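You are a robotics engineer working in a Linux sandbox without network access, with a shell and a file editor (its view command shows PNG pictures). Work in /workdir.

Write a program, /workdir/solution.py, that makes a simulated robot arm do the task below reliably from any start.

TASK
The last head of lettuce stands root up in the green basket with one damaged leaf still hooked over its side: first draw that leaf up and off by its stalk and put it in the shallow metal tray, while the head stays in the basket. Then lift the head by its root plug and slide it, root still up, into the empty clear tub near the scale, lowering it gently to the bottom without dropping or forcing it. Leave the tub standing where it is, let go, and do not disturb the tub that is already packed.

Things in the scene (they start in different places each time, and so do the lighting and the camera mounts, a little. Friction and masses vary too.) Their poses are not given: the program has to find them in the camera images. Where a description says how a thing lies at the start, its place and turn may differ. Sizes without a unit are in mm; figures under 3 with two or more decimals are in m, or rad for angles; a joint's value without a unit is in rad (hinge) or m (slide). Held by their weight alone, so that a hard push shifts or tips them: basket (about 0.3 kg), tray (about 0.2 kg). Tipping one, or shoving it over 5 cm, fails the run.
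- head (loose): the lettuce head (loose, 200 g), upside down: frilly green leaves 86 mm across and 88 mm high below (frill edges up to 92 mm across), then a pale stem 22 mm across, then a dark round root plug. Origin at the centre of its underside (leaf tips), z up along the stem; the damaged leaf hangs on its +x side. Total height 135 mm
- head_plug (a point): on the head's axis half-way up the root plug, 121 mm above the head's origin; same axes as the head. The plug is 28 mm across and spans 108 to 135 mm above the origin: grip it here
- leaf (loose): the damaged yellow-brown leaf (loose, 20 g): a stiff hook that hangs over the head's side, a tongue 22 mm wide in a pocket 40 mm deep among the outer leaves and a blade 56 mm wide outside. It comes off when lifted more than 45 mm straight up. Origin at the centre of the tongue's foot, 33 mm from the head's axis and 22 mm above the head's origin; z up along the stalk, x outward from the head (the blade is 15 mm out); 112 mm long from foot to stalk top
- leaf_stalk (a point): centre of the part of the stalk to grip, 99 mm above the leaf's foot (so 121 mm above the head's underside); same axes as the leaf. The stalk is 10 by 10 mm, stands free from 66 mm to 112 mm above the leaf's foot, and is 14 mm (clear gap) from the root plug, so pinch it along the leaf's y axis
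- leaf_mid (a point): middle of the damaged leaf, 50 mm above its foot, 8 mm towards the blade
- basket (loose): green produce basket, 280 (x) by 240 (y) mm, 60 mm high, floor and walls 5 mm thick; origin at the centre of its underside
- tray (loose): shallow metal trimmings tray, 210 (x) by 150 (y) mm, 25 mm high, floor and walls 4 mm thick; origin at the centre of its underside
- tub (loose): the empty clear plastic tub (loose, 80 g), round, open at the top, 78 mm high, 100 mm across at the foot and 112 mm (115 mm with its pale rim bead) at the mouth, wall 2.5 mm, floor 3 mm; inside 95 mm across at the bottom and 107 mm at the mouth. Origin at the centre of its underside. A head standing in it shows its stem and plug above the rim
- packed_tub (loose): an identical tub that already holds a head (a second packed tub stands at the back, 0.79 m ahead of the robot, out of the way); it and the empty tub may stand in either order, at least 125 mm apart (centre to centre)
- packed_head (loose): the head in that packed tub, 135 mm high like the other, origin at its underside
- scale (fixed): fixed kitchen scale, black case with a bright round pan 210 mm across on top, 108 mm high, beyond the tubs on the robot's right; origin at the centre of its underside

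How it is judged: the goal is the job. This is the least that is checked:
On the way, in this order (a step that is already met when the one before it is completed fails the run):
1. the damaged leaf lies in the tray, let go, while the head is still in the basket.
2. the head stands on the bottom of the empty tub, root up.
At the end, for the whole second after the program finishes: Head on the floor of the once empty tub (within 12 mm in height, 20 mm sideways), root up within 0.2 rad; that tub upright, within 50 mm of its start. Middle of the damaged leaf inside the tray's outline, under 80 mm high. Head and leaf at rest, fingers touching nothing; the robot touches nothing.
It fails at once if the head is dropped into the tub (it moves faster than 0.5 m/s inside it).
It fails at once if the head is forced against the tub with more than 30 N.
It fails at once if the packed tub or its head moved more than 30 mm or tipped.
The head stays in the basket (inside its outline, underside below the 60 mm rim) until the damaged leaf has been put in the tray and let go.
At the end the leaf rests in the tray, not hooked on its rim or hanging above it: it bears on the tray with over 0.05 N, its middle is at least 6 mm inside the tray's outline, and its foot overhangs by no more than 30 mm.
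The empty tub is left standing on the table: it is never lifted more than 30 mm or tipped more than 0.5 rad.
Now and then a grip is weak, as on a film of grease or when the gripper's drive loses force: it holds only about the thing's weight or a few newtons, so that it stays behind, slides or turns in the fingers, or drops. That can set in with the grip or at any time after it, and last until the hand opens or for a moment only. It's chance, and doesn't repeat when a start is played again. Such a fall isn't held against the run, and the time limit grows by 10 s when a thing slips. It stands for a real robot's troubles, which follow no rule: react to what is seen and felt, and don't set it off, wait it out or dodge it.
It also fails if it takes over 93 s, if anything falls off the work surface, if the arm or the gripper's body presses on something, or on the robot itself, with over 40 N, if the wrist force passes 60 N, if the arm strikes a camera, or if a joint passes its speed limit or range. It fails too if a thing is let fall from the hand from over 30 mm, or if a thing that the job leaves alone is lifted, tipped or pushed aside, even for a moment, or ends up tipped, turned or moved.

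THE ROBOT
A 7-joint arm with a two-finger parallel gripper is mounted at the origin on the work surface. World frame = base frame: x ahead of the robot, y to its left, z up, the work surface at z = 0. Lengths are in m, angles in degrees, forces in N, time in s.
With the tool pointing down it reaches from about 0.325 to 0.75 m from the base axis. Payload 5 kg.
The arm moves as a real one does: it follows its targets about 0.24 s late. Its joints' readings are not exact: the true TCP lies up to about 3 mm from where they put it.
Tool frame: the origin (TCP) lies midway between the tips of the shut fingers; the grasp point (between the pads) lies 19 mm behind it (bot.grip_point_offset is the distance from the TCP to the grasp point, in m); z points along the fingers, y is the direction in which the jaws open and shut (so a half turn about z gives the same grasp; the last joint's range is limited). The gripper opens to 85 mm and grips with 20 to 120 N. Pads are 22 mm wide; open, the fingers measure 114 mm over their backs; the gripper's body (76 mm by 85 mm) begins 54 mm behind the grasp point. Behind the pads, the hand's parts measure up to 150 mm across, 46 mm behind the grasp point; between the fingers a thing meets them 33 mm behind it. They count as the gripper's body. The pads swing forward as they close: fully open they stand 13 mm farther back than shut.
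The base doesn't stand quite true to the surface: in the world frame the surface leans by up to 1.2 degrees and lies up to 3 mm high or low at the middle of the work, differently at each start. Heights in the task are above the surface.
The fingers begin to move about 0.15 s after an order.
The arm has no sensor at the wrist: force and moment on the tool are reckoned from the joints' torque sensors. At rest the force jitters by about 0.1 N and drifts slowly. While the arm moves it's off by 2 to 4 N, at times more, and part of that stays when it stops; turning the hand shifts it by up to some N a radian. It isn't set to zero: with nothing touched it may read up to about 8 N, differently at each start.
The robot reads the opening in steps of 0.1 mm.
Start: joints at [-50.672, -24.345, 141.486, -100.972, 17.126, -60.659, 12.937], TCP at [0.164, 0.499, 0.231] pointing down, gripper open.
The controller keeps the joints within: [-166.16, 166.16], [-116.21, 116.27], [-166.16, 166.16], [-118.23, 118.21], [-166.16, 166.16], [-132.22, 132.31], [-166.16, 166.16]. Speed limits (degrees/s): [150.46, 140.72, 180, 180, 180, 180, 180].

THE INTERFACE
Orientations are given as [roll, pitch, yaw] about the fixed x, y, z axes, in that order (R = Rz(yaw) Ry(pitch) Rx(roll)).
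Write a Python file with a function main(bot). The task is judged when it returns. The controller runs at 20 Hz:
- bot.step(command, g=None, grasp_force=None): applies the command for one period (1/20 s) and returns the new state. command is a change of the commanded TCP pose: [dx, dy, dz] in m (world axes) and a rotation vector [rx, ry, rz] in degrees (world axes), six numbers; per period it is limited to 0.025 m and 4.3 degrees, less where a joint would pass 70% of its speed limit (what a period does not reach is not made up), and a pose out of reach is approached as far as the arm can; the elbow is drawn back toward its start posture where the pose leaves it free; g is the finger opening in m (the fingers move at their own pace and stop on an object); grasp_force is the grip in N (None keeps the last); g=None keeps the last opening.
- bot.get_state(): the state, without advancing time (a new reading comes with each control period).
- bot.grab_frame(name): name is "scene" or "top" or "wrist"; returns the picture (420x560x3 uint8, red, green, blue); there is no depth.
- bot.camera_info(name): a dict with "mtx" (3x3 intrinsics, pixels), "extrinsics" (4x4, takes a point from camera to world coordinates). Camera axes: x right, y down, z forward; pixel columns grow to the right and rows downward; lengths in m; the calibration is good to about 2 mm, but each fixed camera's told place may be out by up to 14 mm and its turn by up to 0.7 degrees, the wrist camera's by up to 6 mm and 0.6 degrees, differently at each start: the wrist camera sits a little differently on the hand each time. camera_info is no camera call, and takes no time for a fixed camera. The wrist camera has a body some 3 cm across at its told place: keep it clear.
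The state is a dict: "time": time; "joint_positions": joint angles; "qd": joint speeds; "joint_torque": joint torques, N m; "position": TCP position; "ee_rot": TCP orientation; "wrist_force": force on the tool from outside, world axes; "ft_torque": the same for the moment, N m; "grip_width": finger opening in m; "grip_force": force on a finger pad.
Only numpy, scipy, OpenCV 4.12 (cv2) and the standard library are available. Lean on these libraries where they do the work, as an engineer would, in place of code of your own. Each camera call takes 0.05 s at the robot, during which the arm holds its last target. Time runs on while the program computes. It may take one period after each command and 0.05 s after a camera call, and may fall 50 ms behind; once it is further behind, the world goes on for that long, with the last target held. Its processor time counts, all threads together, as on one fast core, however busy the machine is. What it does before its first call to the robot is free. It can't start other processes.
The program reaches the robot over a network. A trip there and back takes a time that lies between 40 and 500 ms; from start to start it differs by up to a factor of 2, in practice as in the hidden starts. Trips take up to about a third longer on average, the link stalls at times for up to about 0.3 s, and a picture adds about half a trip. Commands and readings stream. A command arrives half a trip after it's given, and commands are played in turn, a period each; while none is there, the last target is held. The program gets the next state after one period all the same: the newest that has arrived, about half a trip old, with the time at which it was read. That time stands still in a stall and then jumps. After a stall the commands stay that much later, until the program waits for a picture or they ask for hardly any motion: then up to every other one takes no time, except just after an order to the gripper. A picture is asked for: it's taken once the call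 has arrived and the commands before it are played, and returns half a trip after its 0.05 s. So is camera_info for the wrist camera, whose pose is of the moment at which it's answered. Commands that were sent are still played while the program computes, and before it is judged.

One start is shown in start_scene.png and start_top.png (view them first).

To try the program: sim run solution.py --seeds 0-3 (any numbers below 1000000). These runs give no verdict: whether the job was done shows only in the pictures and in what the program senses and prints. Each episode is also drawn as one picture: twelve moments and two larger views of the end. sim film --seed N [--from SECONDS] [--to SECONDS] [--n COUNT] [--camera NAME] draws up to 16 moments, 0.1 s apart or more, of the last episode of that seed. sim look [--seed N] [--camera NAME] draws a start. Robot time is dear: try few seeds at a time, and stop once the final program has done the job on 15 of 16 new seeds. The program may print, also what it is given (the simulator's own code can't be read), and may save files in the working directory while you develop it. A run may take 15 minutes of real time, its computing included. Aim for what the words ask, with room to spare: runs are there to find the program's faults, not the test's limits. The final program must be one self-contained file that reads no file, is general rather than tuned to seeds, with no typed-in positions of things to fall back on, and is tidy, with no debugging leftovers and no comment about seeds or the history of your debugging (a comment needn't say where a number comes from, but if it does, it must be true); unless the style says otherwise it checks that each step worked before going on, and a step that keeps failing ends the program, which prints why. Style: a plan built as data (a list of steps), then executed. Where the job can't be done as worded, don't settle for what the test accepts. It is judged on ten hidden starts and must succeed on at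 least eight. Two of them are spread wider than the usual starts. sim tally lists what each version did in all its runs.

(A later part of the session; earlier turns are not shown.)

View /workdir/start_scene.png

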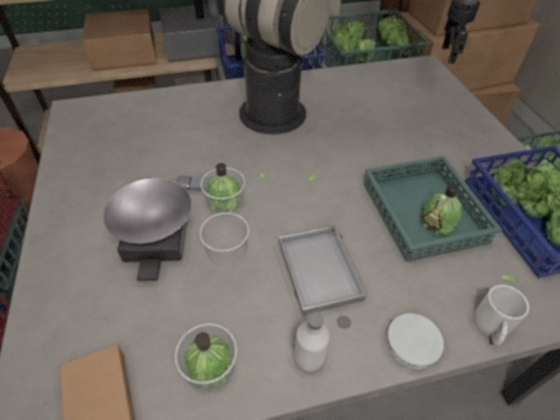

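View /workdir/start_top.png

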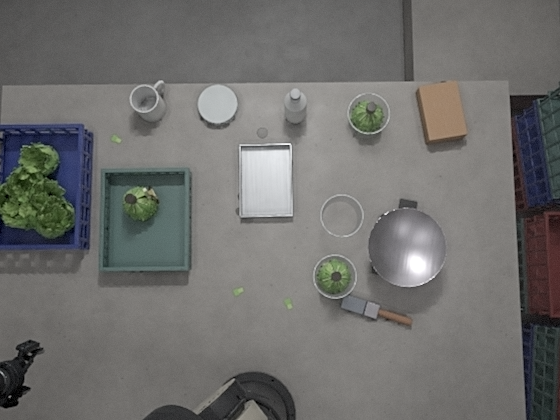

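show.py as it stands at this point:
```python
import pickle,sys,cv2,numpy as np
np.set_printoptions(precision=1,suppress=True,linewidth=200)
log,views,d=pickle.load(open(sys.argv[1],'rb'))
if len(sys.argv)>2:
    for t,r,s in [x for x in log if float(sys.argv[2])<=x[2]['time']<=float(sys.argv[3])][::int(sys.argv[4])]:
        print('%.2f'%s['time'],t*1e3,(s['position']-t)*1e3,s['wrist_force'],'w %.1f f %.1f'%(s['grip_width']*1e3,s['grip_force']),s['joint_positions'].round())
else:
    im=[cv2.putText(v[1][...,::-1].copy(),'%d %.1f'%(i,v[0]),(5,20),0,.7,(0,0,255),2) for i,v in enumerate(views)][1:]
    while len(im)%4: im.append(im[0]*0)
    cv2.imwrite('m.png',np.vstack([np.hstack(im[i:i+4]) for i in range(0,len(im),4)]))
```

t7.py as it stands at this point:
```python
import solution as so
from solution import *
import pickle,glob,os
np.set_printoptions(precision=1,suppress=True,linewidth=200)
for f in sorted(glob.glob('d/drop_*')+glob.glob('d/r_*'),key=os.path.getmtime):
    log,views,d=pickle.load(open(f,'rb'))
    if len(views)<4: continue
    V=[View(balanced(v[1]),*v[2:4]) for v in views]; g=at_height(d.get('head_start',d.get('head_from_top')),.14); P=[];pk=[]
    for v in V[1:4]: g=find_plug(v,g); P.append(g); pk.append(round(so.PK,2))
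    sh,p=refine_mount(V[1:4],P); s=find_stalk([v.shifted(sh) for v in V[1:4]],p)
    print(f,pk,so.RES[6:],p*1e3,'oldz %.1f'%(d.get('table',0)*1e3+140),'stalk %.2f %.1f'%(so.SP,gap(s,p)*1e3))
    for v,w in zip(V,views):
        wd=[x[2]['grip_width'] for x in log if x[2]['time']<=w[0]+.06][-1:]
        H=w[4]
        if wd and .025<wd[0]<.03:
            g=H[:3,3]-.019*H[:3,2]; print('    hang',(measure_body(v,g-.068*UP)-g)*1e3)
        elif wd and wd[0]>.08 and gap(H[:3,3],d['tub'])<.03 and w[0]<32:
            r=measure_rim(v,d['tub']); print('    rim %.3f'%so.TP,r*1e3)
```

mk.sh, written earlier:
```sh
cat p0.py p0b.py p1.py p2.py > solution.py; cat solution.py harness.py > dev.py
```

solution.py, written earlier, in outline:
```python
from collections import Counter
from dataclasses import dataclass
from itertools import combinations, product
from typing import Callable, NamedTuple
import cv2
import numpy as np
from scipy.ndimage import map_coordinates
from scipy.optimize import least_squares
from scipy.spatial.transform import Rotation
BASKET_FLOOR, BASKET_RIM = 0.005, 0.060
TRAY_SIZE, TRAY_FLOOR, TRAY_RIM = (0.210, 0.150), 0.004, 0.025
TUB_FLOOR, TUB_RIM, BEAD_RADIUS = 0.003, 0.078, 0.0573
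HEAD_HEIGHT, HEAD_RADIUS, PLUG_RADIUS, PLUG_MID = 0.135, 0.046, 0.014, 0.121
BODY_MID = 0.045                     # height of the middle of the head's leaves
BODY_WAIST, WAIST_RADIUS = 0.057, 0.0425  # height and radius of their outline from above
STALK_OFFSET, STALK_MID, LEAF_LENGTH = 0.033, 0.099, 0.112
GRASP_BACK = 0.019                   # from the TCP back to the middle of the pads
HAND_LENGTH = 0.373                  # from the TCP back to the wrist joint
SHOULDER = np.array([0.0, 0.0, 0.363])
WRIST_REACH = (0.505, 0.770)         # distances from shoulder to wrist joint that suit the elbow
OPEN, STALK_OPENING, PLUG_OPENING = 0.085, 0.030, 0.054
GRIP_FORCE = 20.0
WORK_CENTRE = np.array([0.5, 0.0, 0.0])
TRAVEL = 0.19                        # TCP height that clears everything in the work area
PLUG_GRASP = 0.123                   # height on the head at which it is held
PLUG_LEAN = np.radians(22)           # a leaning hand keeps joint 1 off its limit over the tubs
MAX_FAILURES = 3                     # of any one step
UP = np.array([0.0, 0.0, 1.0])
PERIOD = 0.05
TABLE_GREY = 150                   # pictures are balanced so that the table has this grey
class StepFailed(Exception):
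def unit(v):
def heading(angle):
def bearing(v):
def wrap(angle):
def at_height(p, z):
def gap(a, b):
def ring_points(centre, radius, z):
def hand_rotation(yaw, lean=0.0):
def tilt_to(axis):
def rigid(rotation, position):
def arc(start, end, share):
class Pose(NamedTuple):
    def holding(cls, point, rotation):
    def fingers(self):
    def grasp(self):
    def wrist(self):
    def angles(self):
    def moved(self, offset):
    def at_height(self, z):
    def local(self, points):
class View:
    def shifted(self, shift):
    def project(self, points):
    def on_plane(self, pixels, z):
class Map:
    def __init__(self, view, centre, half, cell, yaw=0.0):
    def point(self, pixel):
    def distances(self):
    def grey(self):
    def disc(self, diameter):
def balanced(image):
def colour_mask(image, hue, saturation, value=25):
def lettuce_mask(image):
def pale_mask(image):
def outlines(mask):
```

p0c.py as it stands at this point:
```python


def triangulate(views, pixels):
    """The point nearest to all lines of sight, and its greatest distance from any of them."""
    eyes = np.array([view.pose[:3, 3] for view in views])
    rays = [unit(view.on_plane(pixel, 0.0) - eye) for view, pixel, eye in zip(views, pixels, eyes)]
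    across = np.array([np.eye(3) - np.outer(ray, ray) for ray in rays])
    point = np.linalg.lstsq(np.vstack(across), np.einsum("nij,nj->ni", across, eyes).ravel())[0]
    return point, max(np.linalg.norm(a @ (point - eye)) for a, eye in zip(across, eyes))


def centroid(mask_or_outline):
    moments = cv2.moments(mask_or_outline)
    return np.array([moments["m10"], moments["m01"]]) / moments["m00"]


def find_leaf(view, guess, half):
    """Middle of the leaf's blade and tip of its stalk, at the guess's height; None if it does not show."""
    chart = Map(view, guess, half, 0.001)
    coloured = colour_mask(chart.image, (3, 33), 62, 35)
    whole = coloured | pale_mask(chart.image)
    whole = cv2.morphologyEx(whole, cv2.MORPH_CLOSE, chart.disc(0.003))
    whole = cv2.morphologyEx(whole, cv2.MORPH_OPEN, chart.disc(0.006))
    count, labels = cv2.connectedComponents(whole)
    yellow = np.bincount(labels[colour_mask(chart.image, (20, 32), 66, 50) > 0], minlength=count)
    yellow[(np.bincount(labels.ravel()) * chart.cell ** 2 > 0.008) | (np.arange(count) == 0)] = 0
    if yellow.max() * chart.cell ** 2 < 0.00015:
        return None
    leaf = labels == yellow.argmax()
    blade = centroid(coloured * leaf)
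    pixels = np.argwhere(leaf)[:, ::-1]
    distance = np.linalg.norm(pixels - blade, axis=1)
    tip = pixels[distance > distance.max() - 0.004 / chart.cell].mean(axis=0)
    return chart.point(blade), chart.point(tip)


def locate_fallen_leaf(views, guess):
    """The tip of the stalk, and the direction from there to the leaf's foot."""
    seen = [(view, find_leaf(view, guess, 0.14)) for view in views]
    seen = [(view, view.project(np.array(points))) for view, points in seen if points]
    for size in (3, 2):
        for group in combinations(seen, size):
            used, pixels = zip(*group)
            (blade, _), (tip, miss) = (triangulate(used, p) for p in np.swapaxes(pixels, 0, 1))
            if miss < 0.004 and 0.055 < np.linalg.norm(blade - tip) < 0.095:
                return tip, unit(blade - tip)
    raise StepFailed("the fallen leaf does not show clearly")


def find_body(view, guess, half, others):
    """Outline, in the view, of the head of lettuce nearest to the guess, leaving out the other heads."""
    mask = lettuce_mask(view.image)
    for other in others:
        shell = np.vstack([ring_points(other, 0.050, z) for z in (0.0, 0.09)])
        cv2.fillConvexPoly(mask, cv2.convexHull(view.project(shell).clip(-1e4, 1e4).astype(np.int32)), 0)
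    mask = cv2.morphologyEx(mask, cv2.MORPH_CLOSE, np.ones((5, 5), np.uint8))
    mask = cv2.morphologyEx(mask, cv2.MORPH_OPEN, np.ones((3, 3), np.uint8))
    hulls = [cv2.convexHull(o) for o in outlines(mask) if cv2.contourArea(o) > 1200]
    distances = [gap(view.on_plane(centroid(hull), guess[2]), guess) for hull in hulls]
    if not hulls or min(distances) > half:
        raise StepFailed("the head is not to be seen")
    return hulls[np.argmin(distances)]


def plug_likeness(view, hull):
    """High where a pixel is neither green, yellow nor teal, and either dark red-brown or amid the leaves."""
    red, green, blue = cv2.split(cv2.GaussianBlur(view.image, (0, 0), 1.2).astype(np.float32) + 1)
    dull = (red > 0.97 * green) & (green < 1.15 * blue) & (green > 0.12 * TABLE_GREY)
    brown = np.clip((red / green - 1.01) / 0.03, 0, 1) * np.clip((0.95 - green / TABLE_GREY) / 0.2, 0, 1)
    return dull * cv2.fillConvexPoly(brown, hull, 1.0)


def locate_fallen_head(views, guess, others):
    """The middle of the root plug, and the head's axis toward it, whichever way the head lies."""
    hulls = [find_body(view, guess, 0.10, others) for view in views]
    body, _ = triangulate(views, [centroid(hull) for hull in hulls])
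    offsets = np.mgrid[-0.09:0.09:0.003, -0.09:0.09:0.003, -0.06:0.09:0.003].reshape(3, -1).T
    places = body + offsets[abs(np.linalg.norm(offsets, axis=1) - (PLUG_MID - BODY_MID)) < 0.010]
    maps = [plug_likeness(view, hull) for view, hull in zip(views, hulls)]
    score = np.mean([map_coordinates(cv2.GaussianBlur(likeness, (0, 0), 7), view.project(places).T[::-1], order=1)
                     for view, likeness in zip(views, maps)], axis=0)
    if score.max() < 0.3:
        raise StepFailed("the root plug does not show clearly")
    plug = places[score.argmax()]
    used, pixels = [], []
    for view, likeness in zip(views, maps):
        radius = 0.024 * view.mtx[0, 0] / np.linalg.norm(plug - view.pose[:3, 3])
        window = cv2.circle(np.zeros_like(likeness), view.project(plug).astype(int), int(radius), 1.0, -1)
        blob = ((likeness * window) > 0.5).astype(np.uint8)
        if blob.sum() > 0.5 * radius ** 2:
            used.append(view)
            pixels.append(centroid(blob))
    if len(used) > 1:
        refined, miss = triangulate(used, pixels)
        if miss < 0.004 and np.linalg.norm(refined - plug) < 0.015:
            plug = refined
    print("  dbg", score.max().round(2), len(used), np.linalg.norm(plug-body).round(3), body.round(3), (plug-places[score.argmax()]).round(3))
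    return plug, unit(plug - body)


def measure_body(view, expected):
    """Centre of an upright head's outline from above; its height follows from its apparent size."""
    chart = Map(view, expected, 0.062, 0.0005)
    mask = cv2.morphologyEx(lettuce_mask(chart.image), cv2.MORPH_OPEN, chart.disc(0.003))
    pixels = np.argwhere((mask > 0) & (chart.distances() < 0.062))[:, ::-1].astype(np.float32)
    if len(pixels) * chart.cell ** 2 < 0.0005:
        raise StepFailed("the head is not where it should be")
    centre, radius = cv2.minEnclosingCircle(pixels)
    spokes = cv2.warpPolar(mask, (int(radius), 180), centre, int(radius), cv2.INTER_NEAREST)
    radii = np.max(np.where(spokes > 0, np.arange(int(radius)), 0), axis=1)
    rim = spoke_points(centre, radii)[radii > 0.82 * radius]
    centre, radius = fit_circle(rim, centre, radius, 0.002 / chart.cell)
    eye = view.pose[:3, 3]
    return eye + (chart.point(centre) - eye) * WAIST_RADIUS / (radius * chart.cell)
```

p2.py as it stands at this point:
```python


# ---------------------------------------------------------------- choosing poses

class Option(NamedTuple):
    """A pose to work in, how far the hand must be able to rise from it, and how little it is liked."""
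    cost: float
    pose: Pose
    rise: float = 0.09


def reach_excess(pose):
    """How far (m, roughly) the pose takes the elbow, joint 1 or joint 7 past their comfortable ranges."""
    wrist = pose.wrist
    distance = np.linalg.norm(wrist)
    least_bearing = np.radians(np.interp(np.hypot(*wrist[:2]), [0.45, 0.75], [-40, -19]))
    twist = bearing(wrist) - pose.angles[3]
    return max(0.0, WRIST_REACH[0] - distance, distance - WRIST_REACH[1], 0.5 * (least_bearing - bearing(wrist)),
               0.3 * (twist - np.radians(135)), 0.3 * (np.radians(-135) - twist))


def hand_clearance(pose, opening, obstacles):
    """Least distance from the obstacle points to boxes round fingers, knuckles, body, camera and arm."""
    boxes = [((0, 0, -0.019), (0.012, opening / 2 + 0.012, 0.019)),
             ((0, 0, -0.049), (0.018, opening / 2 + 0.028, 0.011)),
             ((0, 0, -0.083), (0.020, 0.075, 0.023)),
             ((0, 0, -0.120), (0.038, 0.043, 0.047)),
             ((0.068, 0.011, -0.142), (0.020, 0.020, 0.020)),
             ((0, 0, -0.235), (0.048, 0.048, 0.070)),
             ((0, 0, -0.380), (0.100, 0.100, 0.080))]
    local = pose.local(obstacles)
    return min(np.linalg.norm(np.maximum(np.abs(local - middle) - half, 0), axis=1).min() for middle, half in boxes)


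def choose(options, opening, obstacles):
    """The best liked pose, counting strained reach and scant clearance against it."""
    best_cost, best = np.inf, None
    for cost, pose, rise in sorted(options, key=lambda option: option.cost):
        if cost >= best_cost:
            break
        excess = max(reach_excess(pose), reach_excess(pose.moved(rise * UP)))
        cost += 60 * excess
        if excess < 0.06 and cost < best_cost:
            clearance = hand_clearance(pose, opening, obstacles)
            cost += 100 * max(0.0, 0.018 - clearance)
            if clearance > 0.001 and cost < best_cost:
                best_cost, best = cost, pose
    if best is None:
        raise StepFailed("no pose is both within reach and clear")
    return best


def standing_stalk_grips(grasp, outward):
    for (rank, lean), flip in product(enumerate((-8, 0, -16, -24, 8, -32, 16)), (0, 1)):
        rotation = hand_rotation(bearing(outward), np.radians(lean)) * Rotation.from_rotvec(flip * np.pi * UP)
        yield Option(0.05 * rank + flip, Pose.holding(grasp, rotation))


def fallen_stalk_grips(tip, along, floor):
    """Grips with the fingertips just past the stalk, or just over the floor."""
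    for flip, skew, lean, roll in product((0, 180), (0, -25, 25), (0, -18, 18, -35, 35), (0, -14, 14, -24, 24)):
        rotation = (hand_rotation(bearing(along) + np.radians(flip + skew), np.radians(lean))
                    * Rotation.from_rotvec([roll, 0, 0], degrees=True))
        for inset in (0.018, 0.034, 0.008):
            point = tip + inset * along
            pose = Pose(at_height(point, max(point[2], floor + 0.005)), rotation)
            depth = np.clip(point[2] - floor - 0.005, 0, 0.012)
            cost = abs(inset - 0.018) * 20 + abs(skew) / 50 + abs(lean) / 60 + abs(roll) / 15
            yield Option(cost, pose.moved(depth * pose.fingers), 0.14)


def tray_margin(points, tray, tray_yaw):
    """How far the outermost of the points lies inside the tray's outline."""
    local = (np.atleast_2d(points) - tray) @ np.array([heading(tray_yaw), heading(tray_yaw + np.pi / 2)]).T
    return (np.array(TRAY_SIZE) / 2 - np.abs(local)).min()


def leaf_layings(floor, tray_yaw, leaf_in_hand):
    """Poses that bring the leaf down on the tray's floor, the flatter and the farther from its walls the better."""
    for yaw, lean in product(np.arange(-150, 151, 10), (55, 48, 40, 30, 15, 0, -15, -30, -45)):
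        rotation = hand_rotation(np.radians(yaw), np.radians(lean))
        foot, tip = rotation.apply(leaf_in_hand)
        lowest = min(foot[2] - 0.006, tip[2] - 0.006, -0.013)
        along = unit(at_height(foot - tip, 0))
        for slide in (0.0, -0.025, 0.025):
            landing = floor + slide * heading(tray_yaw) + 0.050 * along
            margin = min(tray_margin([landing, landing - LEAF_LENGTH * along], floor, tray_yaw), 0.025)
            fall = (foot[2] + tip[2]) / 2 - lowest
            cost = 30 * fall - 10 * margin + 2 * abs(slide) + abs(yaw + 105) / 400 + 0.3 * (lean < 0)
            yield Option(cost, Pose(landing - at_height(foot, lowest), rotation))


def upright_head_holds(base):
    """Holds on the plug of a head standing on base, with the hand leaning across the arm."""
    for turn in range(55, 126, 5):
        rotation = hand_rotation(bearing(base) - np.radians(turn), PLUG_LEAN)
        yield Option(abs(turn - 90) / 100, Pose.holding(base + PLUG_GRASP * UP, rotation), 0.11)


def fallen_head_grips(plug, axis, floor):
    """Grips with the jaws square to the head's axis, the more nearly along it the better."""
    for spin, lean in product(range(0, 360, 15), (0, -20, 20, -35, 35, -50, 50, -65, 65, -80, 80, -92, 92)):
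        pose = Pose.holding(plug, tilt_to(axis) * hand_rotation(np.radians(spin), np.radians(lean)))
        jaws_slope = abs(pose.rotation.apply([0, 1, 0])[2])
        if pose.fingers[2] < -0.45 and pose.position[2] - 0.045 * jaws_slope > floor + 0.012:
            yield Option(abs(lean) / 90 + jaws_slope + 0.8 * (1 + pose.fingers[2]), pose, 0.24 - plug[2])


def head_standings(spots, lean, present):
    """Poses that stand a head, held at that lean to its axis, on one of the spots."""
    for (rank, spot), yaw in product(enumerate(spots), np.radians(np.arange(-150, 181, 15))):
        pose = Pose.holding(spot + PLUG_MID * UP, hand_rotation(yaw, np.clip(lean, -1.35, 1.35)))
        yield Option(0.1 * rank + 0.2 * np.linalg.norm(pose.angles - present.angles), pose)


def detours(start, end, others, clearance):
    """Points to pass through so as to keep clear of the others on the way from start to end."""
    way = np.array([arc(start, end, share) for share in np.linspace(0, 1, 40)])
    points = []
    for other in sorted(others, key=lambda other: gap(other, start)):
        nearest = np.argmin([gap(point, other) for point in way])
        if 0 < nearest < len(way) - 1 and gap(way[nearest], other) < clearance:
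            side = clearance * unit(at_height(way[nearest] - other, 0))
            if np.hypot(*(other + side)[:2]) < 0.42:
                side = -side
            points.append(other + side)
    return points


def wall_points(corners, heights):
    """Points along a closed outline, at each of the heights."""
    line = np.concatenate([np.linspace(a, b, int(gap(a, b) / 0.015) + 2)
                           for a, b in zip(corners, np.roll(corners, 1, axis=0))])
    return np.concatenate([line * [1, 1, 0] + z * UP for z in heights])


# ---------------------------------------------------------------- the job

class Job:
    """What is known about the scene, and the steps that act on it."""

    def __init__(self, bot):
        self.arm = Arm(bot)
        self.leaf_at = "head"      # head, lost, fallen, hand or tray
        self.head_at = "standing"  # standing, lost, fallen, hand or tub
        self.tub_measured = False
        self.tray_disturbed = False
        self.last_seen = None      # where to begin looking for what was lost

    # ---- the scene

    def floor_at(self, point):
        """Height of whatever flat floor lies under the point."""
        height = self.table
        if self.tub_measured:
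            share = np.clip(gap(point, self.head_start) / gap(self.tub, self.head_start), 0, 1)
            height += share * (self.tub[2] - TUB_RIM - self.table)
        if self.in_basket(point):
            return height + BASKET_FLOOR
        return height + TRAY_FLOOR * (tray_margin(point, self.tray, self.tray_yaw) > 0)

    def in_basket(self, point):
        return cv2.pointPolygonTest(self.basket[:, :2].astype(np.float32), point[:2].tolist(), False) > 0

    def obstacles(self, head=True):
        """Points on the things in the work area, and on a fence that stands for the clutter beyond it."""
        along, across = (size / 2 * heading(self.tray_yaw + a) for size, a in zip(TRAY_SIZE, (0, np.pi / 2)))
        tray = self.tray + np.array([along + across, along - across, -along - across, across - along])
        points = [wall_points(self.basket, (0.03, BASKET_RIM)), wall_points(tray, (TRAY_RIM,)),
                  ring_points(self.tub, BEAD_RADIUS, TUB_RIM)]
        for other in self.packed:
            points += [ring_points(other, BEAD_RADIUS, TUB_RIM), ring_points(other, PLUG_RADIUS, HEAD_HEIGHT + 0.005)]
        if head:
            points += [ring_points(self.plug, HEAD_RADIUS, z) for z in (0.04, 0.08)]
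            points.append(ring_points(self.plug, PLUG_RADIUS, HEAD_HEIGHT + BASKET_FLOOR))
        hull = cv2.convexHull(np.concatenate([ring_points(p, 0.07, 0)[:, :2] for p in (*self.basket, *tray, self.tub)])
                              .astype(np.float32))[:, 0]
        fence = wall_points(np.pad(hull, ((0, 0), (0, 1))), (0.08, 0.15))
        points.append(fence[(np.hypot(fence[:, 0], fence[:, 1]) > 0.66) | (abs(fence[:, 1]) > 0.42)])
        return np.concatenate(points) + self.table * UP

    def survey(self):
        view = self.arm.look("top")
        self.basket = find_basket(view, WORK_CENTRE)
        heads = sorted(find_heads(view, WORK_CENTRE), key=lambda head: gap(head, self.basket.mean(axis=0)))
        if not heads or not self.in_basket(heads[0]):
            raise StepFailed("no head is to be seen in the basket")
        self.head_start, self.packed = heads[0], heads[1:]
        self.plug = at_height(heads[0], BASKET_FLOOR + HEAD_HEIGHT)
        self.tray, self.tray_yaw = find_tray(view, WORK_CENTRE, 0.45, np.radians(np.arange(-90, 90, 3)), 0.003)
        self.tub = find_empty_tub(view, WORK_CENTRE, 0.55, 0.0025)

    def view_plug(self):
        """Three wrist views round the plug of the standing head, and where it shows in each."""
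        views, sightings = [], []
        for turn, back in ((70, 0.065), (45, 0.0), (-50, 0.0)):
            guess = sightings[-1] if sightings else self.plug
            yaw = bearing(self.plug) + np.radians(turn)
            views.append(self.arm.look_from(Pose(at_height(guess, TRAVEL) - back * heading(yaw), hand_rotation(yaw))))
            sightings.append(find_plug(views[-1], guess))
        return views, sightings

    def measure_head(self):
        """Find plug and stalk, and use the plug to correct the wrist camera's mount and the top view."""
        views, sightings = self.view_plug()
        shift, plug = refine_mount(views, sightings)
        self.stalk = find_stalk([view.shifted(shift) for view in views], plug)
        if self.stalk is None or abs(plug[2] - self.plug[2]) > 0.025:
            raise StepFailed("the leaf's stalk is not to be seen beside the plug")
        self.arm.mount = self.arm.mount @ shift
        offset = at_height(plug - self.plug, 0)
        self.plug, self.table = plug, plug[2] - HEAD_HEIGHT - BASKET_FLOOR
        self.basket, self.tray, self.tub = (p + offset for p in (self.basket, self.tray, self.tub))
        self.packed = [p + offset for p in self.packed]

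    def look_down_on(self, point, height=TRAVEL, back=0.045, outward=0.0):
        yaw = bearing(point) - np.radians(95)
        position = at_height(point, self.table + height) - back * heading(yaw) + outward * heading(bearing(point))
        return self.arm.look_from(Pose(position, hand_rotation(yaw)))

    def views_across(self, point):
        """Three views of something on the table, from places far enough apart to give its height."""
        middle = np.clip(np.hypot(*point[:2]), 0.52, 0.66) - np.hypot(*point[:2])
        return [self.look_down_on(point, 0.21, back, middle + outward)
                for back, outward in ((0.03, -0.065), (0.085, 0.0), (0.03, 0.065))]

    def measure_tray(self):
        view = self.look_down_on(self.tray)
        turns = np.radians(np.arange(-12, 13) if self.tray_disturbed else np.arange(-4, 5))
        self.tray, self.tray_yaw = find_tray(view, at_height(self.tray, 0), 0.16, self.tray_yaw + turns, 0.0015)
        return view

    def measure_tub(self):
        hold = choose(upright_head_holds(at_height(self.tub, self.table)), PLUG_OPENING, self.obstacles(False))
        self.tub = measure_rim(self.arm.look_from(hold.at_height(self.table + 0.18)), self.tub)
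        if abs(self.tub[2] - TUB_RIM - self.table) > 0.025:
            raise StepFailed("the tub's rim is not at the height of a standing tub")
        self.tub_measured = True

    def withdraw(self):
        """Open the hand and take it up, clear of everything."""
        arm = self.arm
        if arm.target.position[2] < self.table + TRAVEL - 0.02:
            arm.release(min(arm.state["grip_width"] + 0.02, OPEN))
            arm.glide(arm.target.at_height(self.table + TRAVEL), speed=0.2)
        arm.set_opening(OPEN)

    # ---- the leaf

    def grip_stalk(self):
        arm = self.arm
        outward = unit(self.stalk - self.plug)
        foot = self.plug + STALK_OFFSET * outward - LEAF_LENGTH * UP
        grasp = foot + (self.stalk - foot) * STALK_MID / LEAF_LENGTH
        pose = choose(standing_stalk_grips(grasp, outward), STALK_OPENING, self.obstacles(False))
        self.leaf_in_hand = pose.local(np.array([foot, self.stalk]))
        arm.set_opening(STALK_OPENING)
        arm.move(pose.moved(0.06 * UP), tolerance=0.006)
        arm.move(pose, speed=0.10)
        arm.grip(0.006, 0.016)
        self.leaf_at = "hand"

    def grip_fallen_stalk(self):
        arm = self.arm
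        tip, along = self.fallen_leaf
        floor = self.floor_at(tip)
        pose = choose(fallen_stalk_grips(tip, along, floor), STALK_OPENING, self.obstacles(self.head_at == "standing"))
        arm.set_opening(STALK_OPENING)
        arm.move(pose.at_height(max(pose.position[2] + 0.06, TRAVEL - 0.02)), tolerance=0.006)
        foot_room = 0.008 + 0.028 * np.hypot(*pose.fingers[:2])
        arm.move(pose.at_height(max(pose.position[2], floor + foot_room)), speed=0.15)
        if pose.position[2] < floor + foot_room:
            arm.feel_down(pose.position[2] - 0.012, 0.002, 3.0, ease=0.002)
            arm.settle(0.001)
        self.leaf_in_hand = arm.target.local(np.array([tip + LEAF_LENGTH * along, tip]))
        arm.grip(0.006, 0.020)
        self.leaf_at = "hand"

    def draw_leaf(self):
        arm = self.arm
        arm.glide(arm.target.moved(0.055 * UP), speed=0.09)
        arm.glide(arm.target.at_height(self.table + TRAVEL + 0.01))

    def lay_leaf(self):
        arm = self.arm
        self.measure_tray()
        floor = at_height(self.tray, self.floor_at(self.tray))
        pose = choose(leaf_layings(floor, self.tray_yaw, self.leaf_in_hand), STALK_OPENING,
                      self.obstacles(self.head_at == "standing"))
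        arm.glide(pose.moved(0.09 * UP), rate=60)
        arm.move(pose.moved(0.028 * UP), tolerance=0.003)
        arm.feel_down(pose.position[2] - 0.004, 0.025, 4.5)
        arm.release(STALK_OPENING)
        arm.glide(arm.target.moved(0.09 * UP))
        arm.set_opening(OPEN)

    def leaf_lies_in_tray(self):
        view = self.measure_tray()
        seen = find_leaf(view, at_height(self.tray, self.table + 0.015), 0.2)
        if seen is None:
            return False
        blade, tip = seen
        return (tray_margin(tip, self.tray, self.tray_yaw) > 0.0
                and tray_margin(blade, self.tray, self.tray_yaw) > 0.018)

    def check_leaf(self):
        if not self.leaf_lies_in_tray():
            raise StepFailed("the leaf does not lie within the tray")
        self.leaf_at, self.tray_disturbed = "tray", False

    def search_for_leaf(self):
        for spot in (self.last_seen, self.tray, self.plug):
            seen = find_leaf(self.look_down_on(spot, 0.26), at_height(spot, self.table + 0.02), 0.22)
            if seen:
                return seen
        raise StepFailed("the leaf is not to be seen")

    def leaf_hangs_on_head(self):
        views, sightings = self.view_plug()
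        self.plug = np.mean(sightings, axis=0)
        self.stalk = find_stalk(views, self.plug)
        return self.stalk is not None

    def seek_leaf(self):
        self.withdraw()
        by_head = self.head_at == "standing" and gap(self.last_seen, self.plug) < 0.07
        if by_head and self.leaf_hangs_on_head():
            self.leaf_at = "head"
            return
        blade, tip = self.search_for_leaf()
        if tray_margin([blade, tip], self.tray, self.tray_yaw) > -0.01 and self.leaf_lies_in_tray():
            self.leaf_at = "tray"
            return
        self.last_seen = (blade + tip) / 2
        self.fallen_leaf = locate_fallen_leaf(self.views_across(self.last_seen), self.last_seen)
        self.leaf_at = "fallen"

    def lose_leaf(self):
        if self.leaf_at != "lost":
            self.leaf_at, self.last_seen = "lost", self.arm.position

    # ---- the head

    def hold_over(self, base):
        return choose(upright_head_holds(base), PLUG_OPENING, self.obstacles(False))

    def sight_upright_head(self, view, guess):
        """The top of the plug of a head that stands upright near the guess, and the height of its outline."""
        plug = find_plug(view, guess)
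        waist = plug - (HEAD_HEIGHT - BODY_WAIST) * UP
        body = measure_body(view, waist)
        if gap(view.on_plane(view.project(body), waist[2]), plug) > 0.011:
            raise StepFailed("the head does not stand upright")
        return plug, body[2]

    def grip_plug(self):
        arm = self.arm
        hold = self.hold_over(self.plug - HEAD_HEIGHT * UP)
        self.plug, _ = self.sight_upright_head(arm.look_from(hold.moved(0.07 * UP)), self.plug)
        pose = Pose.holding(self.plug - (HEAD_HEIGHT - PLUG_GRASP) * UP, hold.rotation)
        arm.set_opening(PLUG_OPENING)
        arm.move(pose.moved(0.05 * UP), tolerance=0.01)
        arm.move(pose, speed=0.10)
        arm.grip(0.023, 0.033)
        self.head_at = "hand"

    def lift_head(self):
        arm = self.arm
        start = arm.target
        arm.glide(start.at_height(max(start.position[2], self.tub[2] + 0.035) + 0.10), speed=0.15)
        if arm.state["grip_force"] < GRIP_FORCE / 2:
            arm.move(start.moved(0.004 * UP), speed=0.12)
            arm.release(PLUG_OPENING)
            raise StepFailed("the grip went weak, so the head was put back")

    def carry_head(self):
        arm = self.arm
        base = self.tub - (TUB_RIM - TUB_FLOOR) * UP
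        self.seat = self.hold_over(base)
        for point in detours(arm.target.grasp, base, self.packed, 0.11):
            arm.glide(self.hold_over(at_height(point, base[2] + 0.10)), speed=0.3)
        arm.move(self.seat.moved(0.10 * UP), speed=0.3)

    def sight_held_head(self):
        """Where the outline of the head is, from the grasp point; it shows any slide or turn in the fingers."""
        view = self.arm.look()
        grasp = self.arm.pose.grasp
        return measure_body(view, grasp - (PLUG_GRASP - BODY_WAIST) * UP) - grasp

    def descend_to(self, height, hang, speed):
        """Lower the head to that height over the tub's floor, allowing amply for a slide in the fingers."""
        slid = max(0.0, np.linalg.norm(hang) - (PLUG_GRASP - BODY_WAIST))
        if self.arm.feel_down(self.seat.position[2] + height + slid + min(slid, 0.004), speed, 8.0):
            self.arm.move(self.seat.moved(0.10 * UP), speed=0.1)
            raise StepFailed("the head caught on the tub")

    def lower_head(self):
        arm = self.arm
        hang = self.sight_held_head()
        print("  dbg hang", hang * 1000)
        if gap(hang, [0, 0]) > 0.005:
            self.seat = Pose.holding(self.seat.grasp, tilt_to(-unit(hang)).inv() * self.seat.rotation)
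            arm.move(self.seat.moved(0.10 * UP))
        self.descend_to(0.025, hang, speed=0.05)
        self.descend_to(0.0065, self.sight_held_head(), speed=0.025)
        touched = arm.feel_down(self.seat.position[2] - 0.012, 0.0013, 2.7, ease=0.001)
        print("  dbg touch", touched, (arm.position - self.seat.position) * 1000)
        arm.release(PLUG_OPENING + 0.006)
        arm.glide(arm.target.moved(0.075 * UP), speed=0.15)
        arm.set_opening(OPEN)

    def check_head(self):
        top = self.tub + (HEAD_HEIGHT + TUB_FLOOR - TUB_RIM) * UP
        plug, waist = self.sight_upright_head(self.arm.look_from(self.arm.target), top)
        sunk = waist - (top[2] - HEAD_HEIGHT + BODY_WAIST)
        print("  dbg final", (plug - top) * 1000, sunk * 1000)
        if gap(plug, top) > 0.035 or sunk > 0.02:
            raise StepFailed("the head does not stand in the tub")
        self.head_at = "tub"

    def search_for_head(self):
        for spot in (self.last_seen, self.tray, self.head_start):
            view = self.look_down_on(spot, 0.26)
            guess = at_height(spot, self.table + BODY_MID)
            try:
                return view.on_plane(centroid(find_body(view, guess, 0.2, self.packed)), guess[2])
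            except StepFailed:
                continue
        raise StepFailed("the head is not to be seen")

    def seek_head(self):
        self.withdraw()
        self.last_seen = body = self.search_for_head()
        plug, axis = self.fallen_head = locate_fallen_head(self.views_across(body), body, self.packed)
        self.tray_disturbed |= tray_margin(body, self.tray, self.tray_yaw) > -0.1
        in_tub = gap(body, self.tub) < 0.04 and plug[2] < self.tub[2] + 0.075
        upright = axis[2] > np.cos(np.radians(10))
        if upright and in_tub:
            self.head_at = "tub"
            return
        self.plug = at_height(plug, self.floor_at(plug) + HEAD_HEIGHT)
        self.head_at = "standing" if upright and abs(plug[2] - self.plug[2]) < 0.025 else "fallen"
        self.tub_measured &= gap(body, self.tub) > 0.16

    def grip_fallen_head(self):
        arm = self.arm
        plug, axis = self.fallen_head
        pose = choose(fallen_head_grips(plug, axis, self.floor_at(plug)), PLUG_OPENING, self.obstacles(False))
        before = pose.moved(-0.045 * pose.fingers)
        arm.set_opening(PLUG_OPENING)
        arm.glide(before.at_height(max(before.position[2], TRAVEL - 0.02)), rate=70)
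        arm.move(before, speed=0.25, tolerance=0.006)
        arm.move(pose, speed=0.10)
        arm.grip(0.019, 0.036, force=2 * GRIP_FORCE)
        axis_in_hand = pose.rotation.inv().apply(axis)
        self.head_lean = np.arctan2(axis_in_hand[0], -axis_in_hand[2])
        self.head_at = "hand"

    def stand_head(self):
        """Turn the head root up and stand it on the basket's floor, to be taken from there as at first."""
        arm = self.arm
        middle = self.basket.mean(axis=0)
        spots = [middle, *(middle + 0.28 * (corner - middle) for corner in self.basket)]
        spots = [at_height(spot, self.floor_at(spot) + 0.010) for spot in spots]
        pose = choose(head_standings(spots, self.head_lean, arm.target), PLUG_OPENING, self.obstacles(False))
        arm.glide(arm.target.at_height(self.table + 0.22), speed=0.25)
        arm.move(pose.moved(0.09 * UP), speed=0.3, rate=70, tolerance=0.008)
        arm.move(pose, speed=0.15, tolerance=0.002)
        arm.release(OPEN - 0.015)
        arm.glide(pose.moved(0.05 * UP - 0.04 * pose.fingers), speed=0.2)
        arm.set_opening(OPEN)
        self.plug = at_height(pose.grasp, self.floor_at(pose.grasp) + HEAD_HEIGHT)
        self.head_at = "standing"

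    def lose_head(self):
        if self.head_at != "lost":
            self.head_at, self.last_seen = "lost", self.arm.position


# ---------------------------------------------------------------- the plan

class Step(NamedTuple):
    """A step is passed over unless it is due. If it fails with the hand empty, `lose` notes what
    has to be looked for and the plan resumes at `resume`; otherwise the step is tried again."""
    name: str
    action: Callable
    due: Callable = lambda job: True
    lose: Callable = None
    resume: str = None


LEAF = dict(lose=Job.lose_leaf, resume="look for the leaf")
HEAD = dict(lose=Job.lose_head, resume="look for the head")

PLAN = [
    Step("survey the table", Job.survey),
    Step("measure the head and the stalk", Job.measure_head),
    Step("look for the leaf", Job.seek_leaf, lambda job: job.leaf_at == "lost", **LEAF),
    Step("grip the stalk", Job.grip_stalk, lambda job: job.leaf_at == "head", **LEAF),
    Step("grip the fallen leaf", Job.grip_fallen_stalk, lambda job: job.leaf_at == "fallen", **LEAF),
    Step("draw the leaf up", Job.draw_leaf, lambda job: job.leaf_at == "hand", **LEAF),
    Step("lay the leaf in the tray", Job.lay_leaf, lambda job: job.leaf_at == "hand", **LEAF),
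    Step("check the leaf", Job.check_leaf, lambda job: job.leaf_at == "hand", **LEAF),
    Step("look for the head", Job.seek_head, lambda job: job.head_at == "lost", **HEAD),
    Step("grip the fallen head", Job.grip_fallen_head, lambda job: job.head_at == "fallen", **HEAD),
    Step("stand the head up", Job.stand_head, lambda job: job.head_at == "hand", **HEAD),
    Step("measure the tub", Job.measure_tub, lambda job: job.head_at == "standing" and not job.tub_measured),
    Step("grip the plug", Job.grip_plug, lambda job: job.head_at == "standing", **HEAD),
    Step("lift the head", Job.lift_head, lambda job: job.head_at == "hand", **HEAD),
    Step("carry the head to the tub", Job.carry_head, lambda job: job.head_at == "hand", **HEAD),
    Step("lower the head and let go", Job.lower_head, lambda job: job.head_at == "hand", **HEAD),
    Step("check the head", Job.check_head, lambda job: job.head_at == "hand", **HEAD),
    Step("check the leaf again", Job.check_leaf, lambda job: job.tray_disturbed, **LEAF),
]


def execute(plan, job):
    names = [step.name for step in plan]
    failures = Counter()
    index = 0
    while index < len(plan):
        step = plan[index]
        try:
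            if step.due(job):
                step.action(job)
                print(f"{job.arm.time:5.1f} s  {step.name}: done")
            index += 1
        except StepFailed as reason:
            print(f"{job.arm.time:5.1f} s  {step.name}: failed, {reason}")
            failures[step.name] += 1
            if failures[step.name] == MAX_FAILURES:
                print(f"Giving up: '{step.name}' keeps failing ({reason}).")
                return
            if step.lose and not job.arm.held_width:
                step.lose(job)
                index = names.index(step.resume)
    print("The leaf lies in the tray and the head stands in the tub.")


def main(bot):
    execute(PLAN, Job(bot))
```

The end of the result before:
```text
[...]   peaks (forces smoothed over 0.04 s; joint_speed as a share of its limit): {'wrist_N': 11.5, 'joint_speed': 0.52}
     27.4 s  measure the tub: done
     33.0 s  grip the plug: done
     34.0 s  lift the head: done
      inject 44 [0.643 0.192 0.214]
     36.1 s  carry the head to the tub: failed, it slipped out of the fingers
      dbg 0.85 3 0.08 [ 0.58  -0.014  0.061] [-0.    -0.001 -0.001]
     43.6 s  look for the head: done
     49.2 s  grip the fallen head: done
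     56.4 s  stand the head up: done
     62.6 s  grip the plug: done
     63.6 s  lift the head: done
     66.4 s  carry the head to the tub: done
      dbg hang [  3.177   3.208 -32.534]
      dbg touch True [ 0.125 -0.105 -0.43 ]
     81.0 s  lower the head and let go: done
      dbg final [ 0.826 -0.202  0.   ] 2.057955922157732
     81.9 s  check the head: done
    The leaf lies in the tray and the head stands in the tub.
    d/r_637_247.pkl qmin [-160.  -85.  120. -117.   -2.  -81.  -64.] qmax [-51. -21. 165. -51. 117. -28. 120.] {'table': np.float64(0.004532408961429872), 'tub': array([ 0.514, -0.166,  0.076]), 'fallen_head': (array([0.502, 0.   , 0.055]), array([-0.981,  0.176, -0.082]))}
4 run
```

```bash
cd /workdir; ls -t pics | head -4; python3 show.py d/r_478_310.pkl 54 72 16 | cut -c1-80; python3 - <<'E'
import pickle,cv2,numpy as np
ims=[]
for f,idx in (('627_229',(8,9,10,11)),('513_156',(8,10,12,13)),('637_247',(8,10,12,13))):
    v=pickle.load(open(f'd/r_{f}.pkl','rb'))[1]; ims.append(np.hstack([v[i][1][...,::-1] for i in idx]))
cv2.imwrite('m.png',np.vstack(ims))
E
sim film --seed 14 --from 36 --to 60 --n 16
```

View /workdir/m.png

```text
film_25_15.png
film_25_14.png
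film_25_13.png
film_25_9.png
54.02 [ 546.9 -246.4  207.8] [12.  39.7  0.2] [ 5.5  6.4 -1.2] w 27.3 f 19.9 [-1
55.42 [ 546.9 -246.4  207.8] [0.3 0.1 0.2] [ 5.3  6.3 -1.4] w 27.3 f 19.8 [-141.
56.23 [ 546.9 -246.4  169.2] [ 0.2 -0.2 27.9] [5.8 7.1 0. ] w 27.3 f 19.9 [-142.
57.02 [ 546.9 -246.4  133.8] [ 0.1  0.1 24.8] [5.5 6.5 0.5] w 27.3 f 19.9 [-143.
58.30 [ 546.9 -246.4  133.8] [0.1 0.1 0.1] [ 5.4  6.5 -0.3] w 27.3 f 19.9 [-144.
59.17 [ 546.9 -246.4  118.3] [ 0.2 -0.2  9.4] [5.2 6.9 0. ] w 27.3 f 19.9 [-144.
59.97 [ 546.9 -246.4  118.1] [-0.1  0.3  0.2] [ 4.8  6.1 -0.1] w 27.3 f 19.9 [-1
60.73 [ 546.9 -246.4  117. ] [0.1 0.1 1. ] [ 4.5  6.3 -0.4] w 27.3 f 19.9 [-144.
61.58 [ 546.9 -246.4  116. ] [0.1 0.1 0.9] [ 4.6  5.8 -0.5] w 27.3 f 19.9 [-144.
62.38 [ 546.9 -246.4  115. ] [0.1 0.  0.9] [4.7 5.6 0.1] w 27.3 f 19.9 [-144.  -
63.11 [ 546.9 -246.4  114. ] [0.1 0.  0.9] [5.3 6.6 0.2] w 27.3 f 19.9 [-144.  -
63.97 [ 546.9 -246.4  112.9] [0.1 0.  0.9] [ 5.4  6.8 -0.8] w 27.3 f 19.9 [-145.
64.77 [ 546.9 -246.4  112. ] [0.1 0.  0.8] [ 4.9  6.9 -0.2] w 27.3 f 19.9 [-145.
65.58 [ 546.9 -246.4  110.9] [0.1 0.  0.8] [4.4 6.3 0.9] w 27.3 f 19.9 [-145.  -
66.37 [ 546.9 -246.4  109.9] [0.1 0.  0.9] [4.9 6.4 0.7] w 27.3 f 19.9 [-145.  -
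67.17 [ 546.9 -246.4  108.8] [ 0.1 -0.   0.9] [4.1 6.6 0.1] w 27.3 f 19.9 [-145.
67.89 [ 546.9 -246.4  107.8] [0. 0. 1.] [ 4.5  6.8 -0.3] w 27.3 f 19.9 [-145.  -
68.74 [ 546.9 -246.4  106.8] [0.1 0.1 0.9] [ 4.8  6.2 -0.8] w 27.3 f 19.9 [-145.
69.56 [ 546.9 -246.4  105.7] [0.1 0.1 0.9] [5.5 6.1 0.1] w 27.3 f 19.9 [-145.  -
70.36 [ 546.9 -246.4  107.2] [ 0.3 -0.1 -1.2] [ 6.   8.3 16.2] w 27.3 f 21.4 [-1
71.17 [ 546.9 -246.4  152. ] [ -0.4  -0.2 -44.8] [5.5 5.7 2. ] w 60.0 f 0.0 [-14
71.97 [ 546.9 -246.4  182.2] [ 1.2  0.7 -6. ] [4.9 6.  1.1] w 60.0 f 0.0 [-143. 
picture: /workdir/pics/part_0_14.png
```

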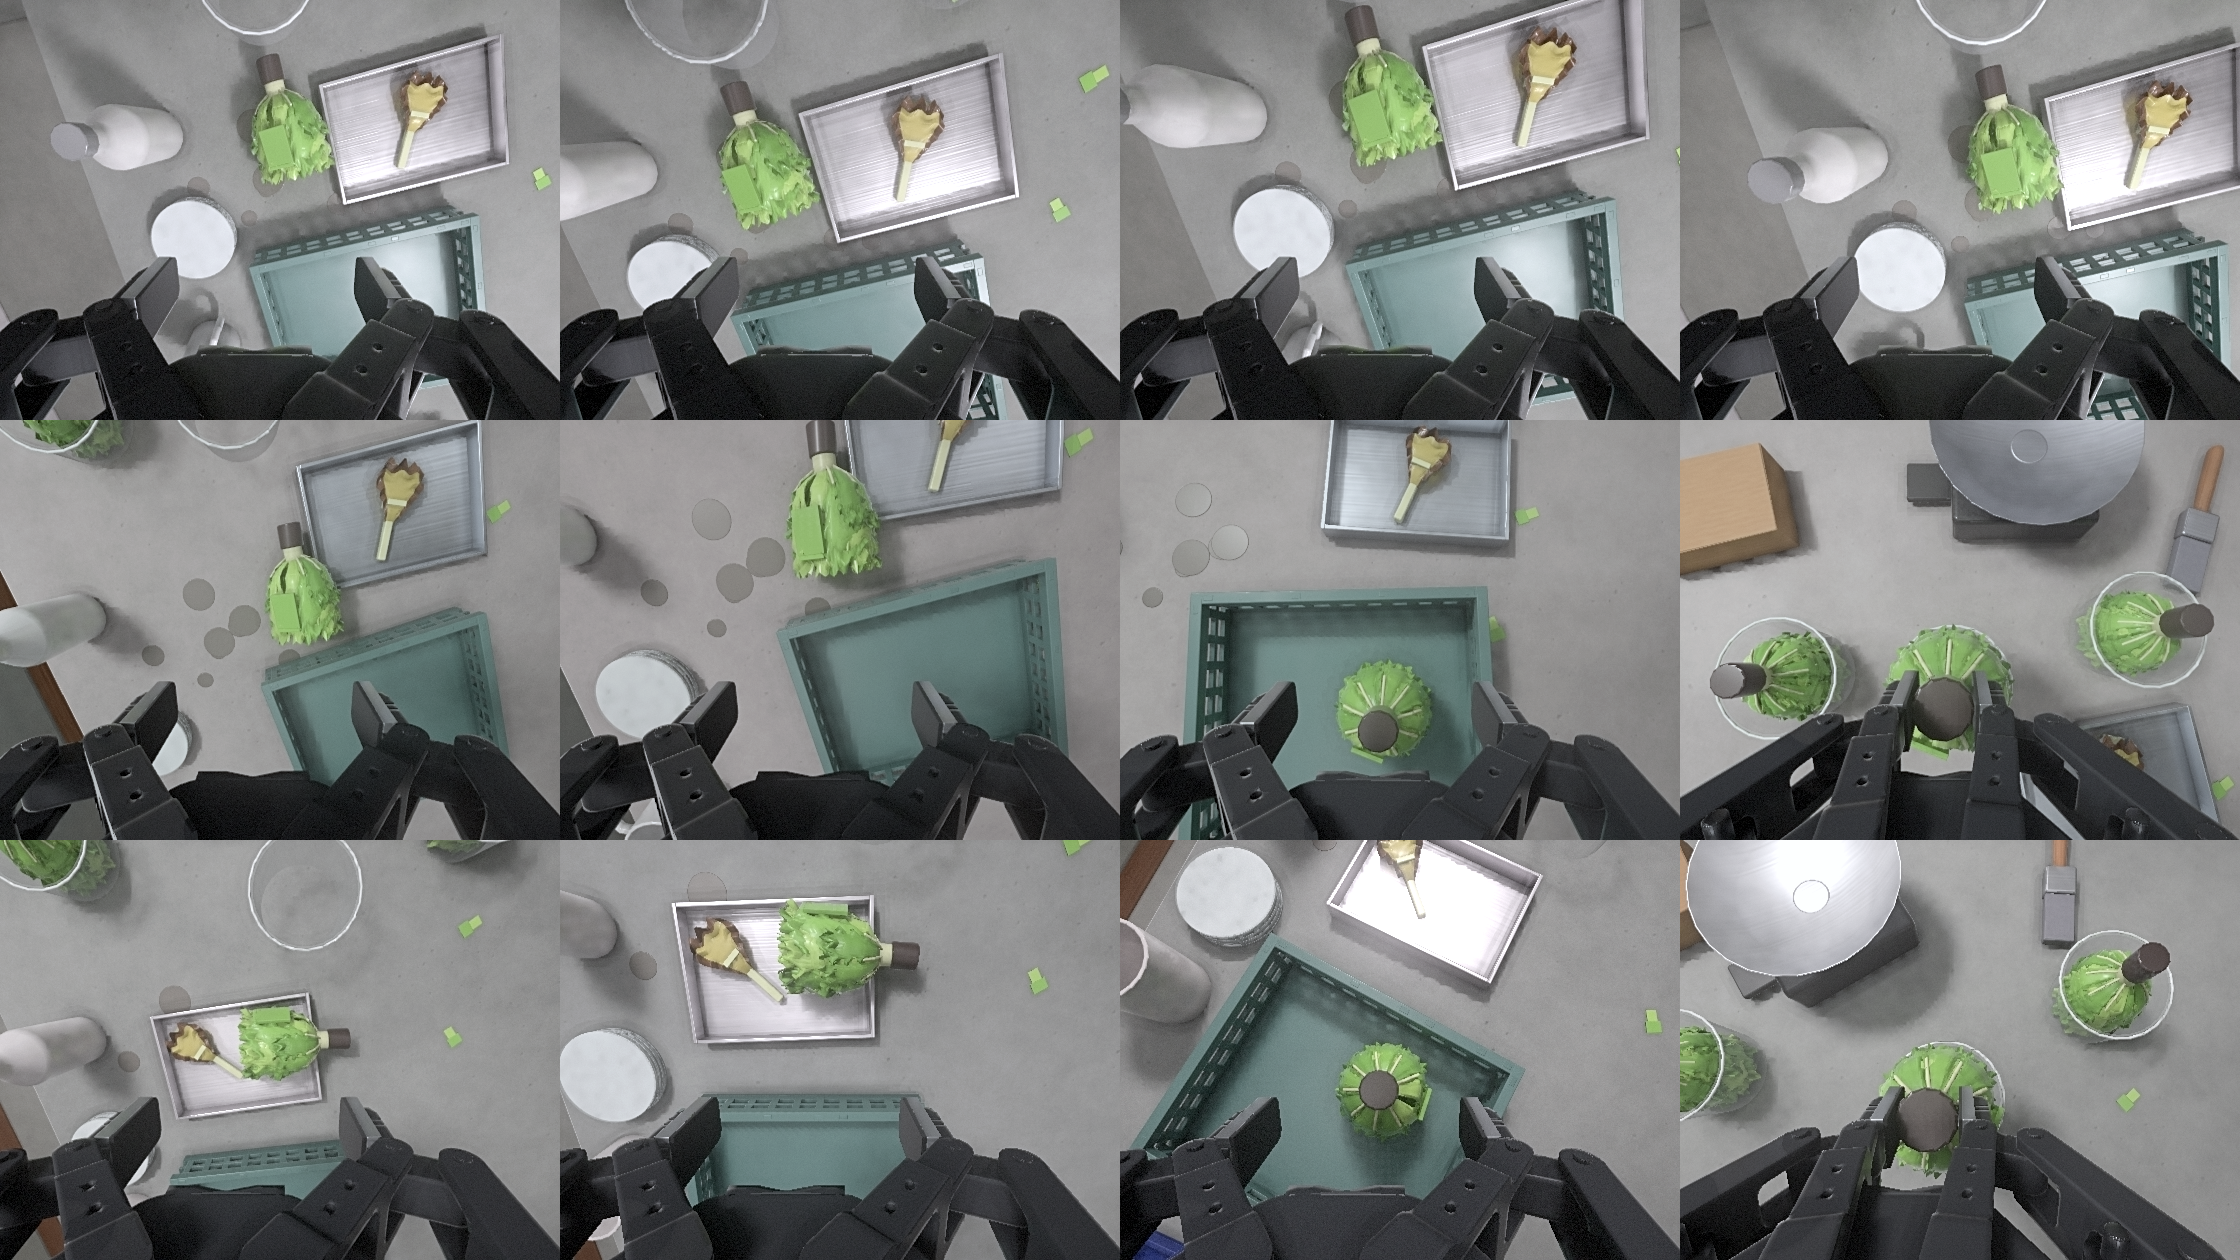

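View /workdir/pics/part_0_14.png

```bash
cd /workdir; python3 - <<'E'
s=open('p0c.py').read()
a=s.index("    chart = Map(view, expected")
s=s[:a]+'''    chart = Map(view, expected, 0.07, 0.0005)
    mask = cv2.morphologyEx(lettuce_mask(chart.image), cv2.MORPH_OPEN, chart.disc(0.002))
    centre, radius = np.full(2, len(mask) // 2), WAIST_RADIUS / chart.cell
    for slack in (0.3, 0.2, 0.15):
        reach = int((1 + slack) * radius)
        spokes = cv2.warpPolar(mask, (reach, 180), centre.tolist(), reach, cv2.INTER_NEAREST | cv2.WARP_FILL_OUTLIERS)
        radii = np.max(np.where(spokes > 0, np.arange(reach), 0), axis=1)
        rim = spoke_points(centre, radii)[(radii > (1 - slack) * radius) & (radii < reach - 1)]
        if len(rim) < 50:
            raise StepFailed("the head does not show upright where it should be")
        centre, radius = fit_circle(rim, centre, radius, 0.002 / chart.cell)
    eye = view.pose[:3, 3]
    return eye + (chart.point(centre) - eye) * WAIST_RADIUS / (radius * chart.cell)
'''
open('p0c.py','w').write(s)
s=open('p2.py').read()
t='''    Step("measure the tub", Job.measure_tub, lambda job: job.head_at == "standing" and not job.tub_measured),
'''
s=s.replace(t,'').replace('''    Step("grip the fallen head"''','''    Step("measure the tub", Job.measure_tub, lambda job: job.head_at != "tub" and not job.tub_measured),
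    Step("grip the fallen head"''')
s=s.replace("(0.085, 0.0)","(0.06, 0.0)").replace("(0.03, -0.065)","(0.025, -0.065)").replace("(0.03, 0.065)","(0.025, 0.065)")
open('p2.py','w').write(s)
E
sh mk.sh; cat > t7.py <<'E'
from solution import *
import pickle,glob,os
np.set_printoptions(precision=1,suppress=True,linewidth=200)
for f in sorted(glob.glob('d/r_*'),key=os.path.getmtime):
    log,views,d=pickle.load(open(f,'rb')); o=[]
    for w in views[4:]:
        wd=[x[2]['grip_width'] for x in log if x[2]['time']<=w[0]+.06][-1:]; H=w[4]
        if wd and .025<wd[0]<.03:
            g=H[:3,3]-.019*H[:3,2]
            try: o.append((measure_body(View(balanced(w[1]),*w[2:4]),g-.066*UP)-g)*1e3)
            except StepFailed: o.append('X')
    if o: print(f,*o)
E
python3 t7.py
```

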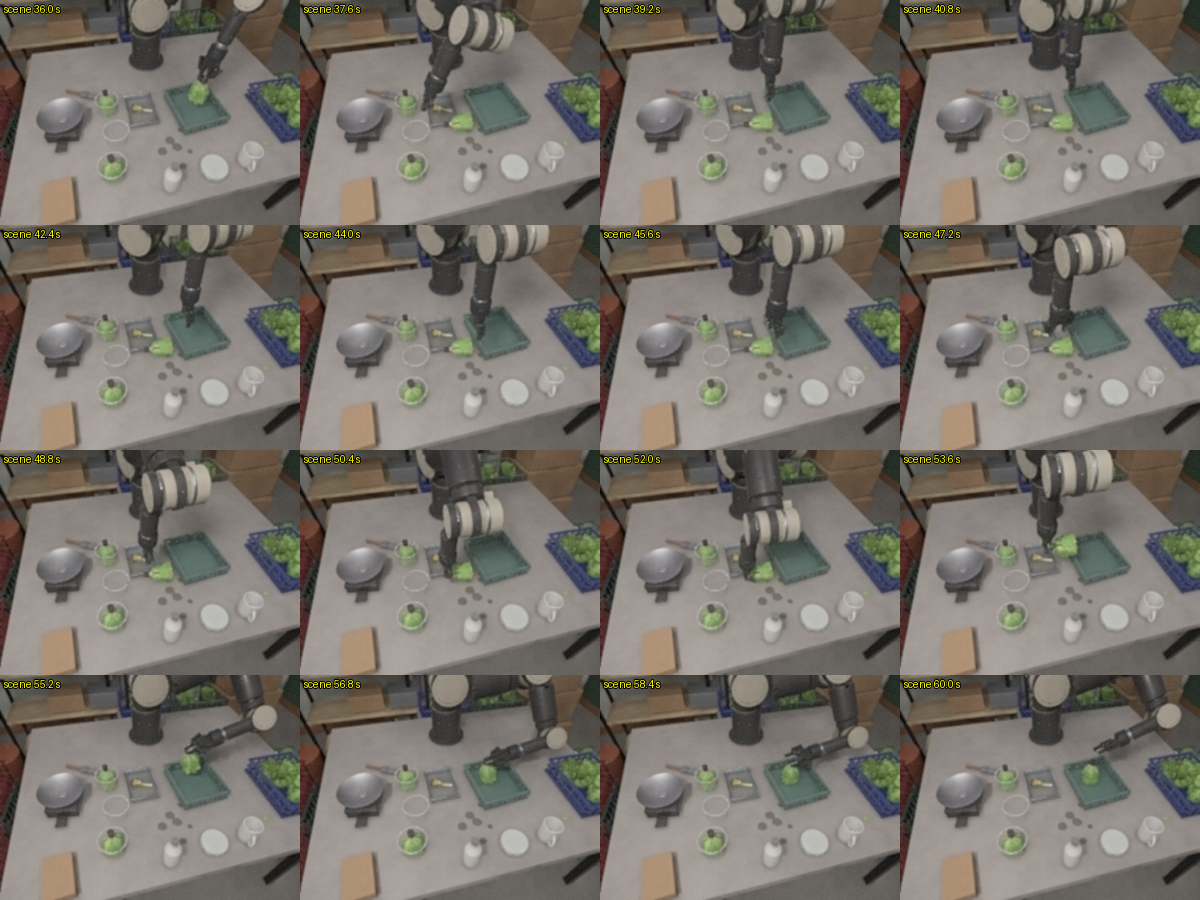

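```text
d/r_649_98.pkl [ -0.4  -0.7 -62.6] [ -0.8  -0.3 -65.3] [ -1.2   0.1 -65.8]
d/r_420_307.pkl [ -0.1  -1.  -62.3] [ -1.    0.5 -67.6] [ -1.3   0.8 -67.1]
d/r_546_283.pkl [ -1.   -1.6 -63.2]
d/r_543_185.pkl [ -0.1   0.1 -61.9]
d/r_359_264.pkl [ -0.1  -1.3 -66.7] [ -0.1  -1.2 -66.9]
d/r_505_232.pkl [ -2.2  -2.2 -62.2] [ -2.7  -2.1 -61.1]
d/r_606_123.pkl [ -1.8  -2.4 -63.3] [ -2.3  -2.  -65.3]
d/r_554_265.pkl [ -2.2  -0.2 -68.4] [ -2.4  -0.3 -67.8]
d/r_584_194.pkl [  0.8  -3.1 -67.4] [ -0.   -0.1 -67.1]
d/r_478_310.pkl [ -1.3  -0.5 -66.8] [ -1.3  -0.5 -68.4]
d/r_513_156.pkl [  0.6  -0.9 -63.2] [  0.6  -0.8 -63.3]
d/r_637_247.pkl [ -0.2  -0.3 -67.2] [ -0.3  -0.3 -67.3]
```

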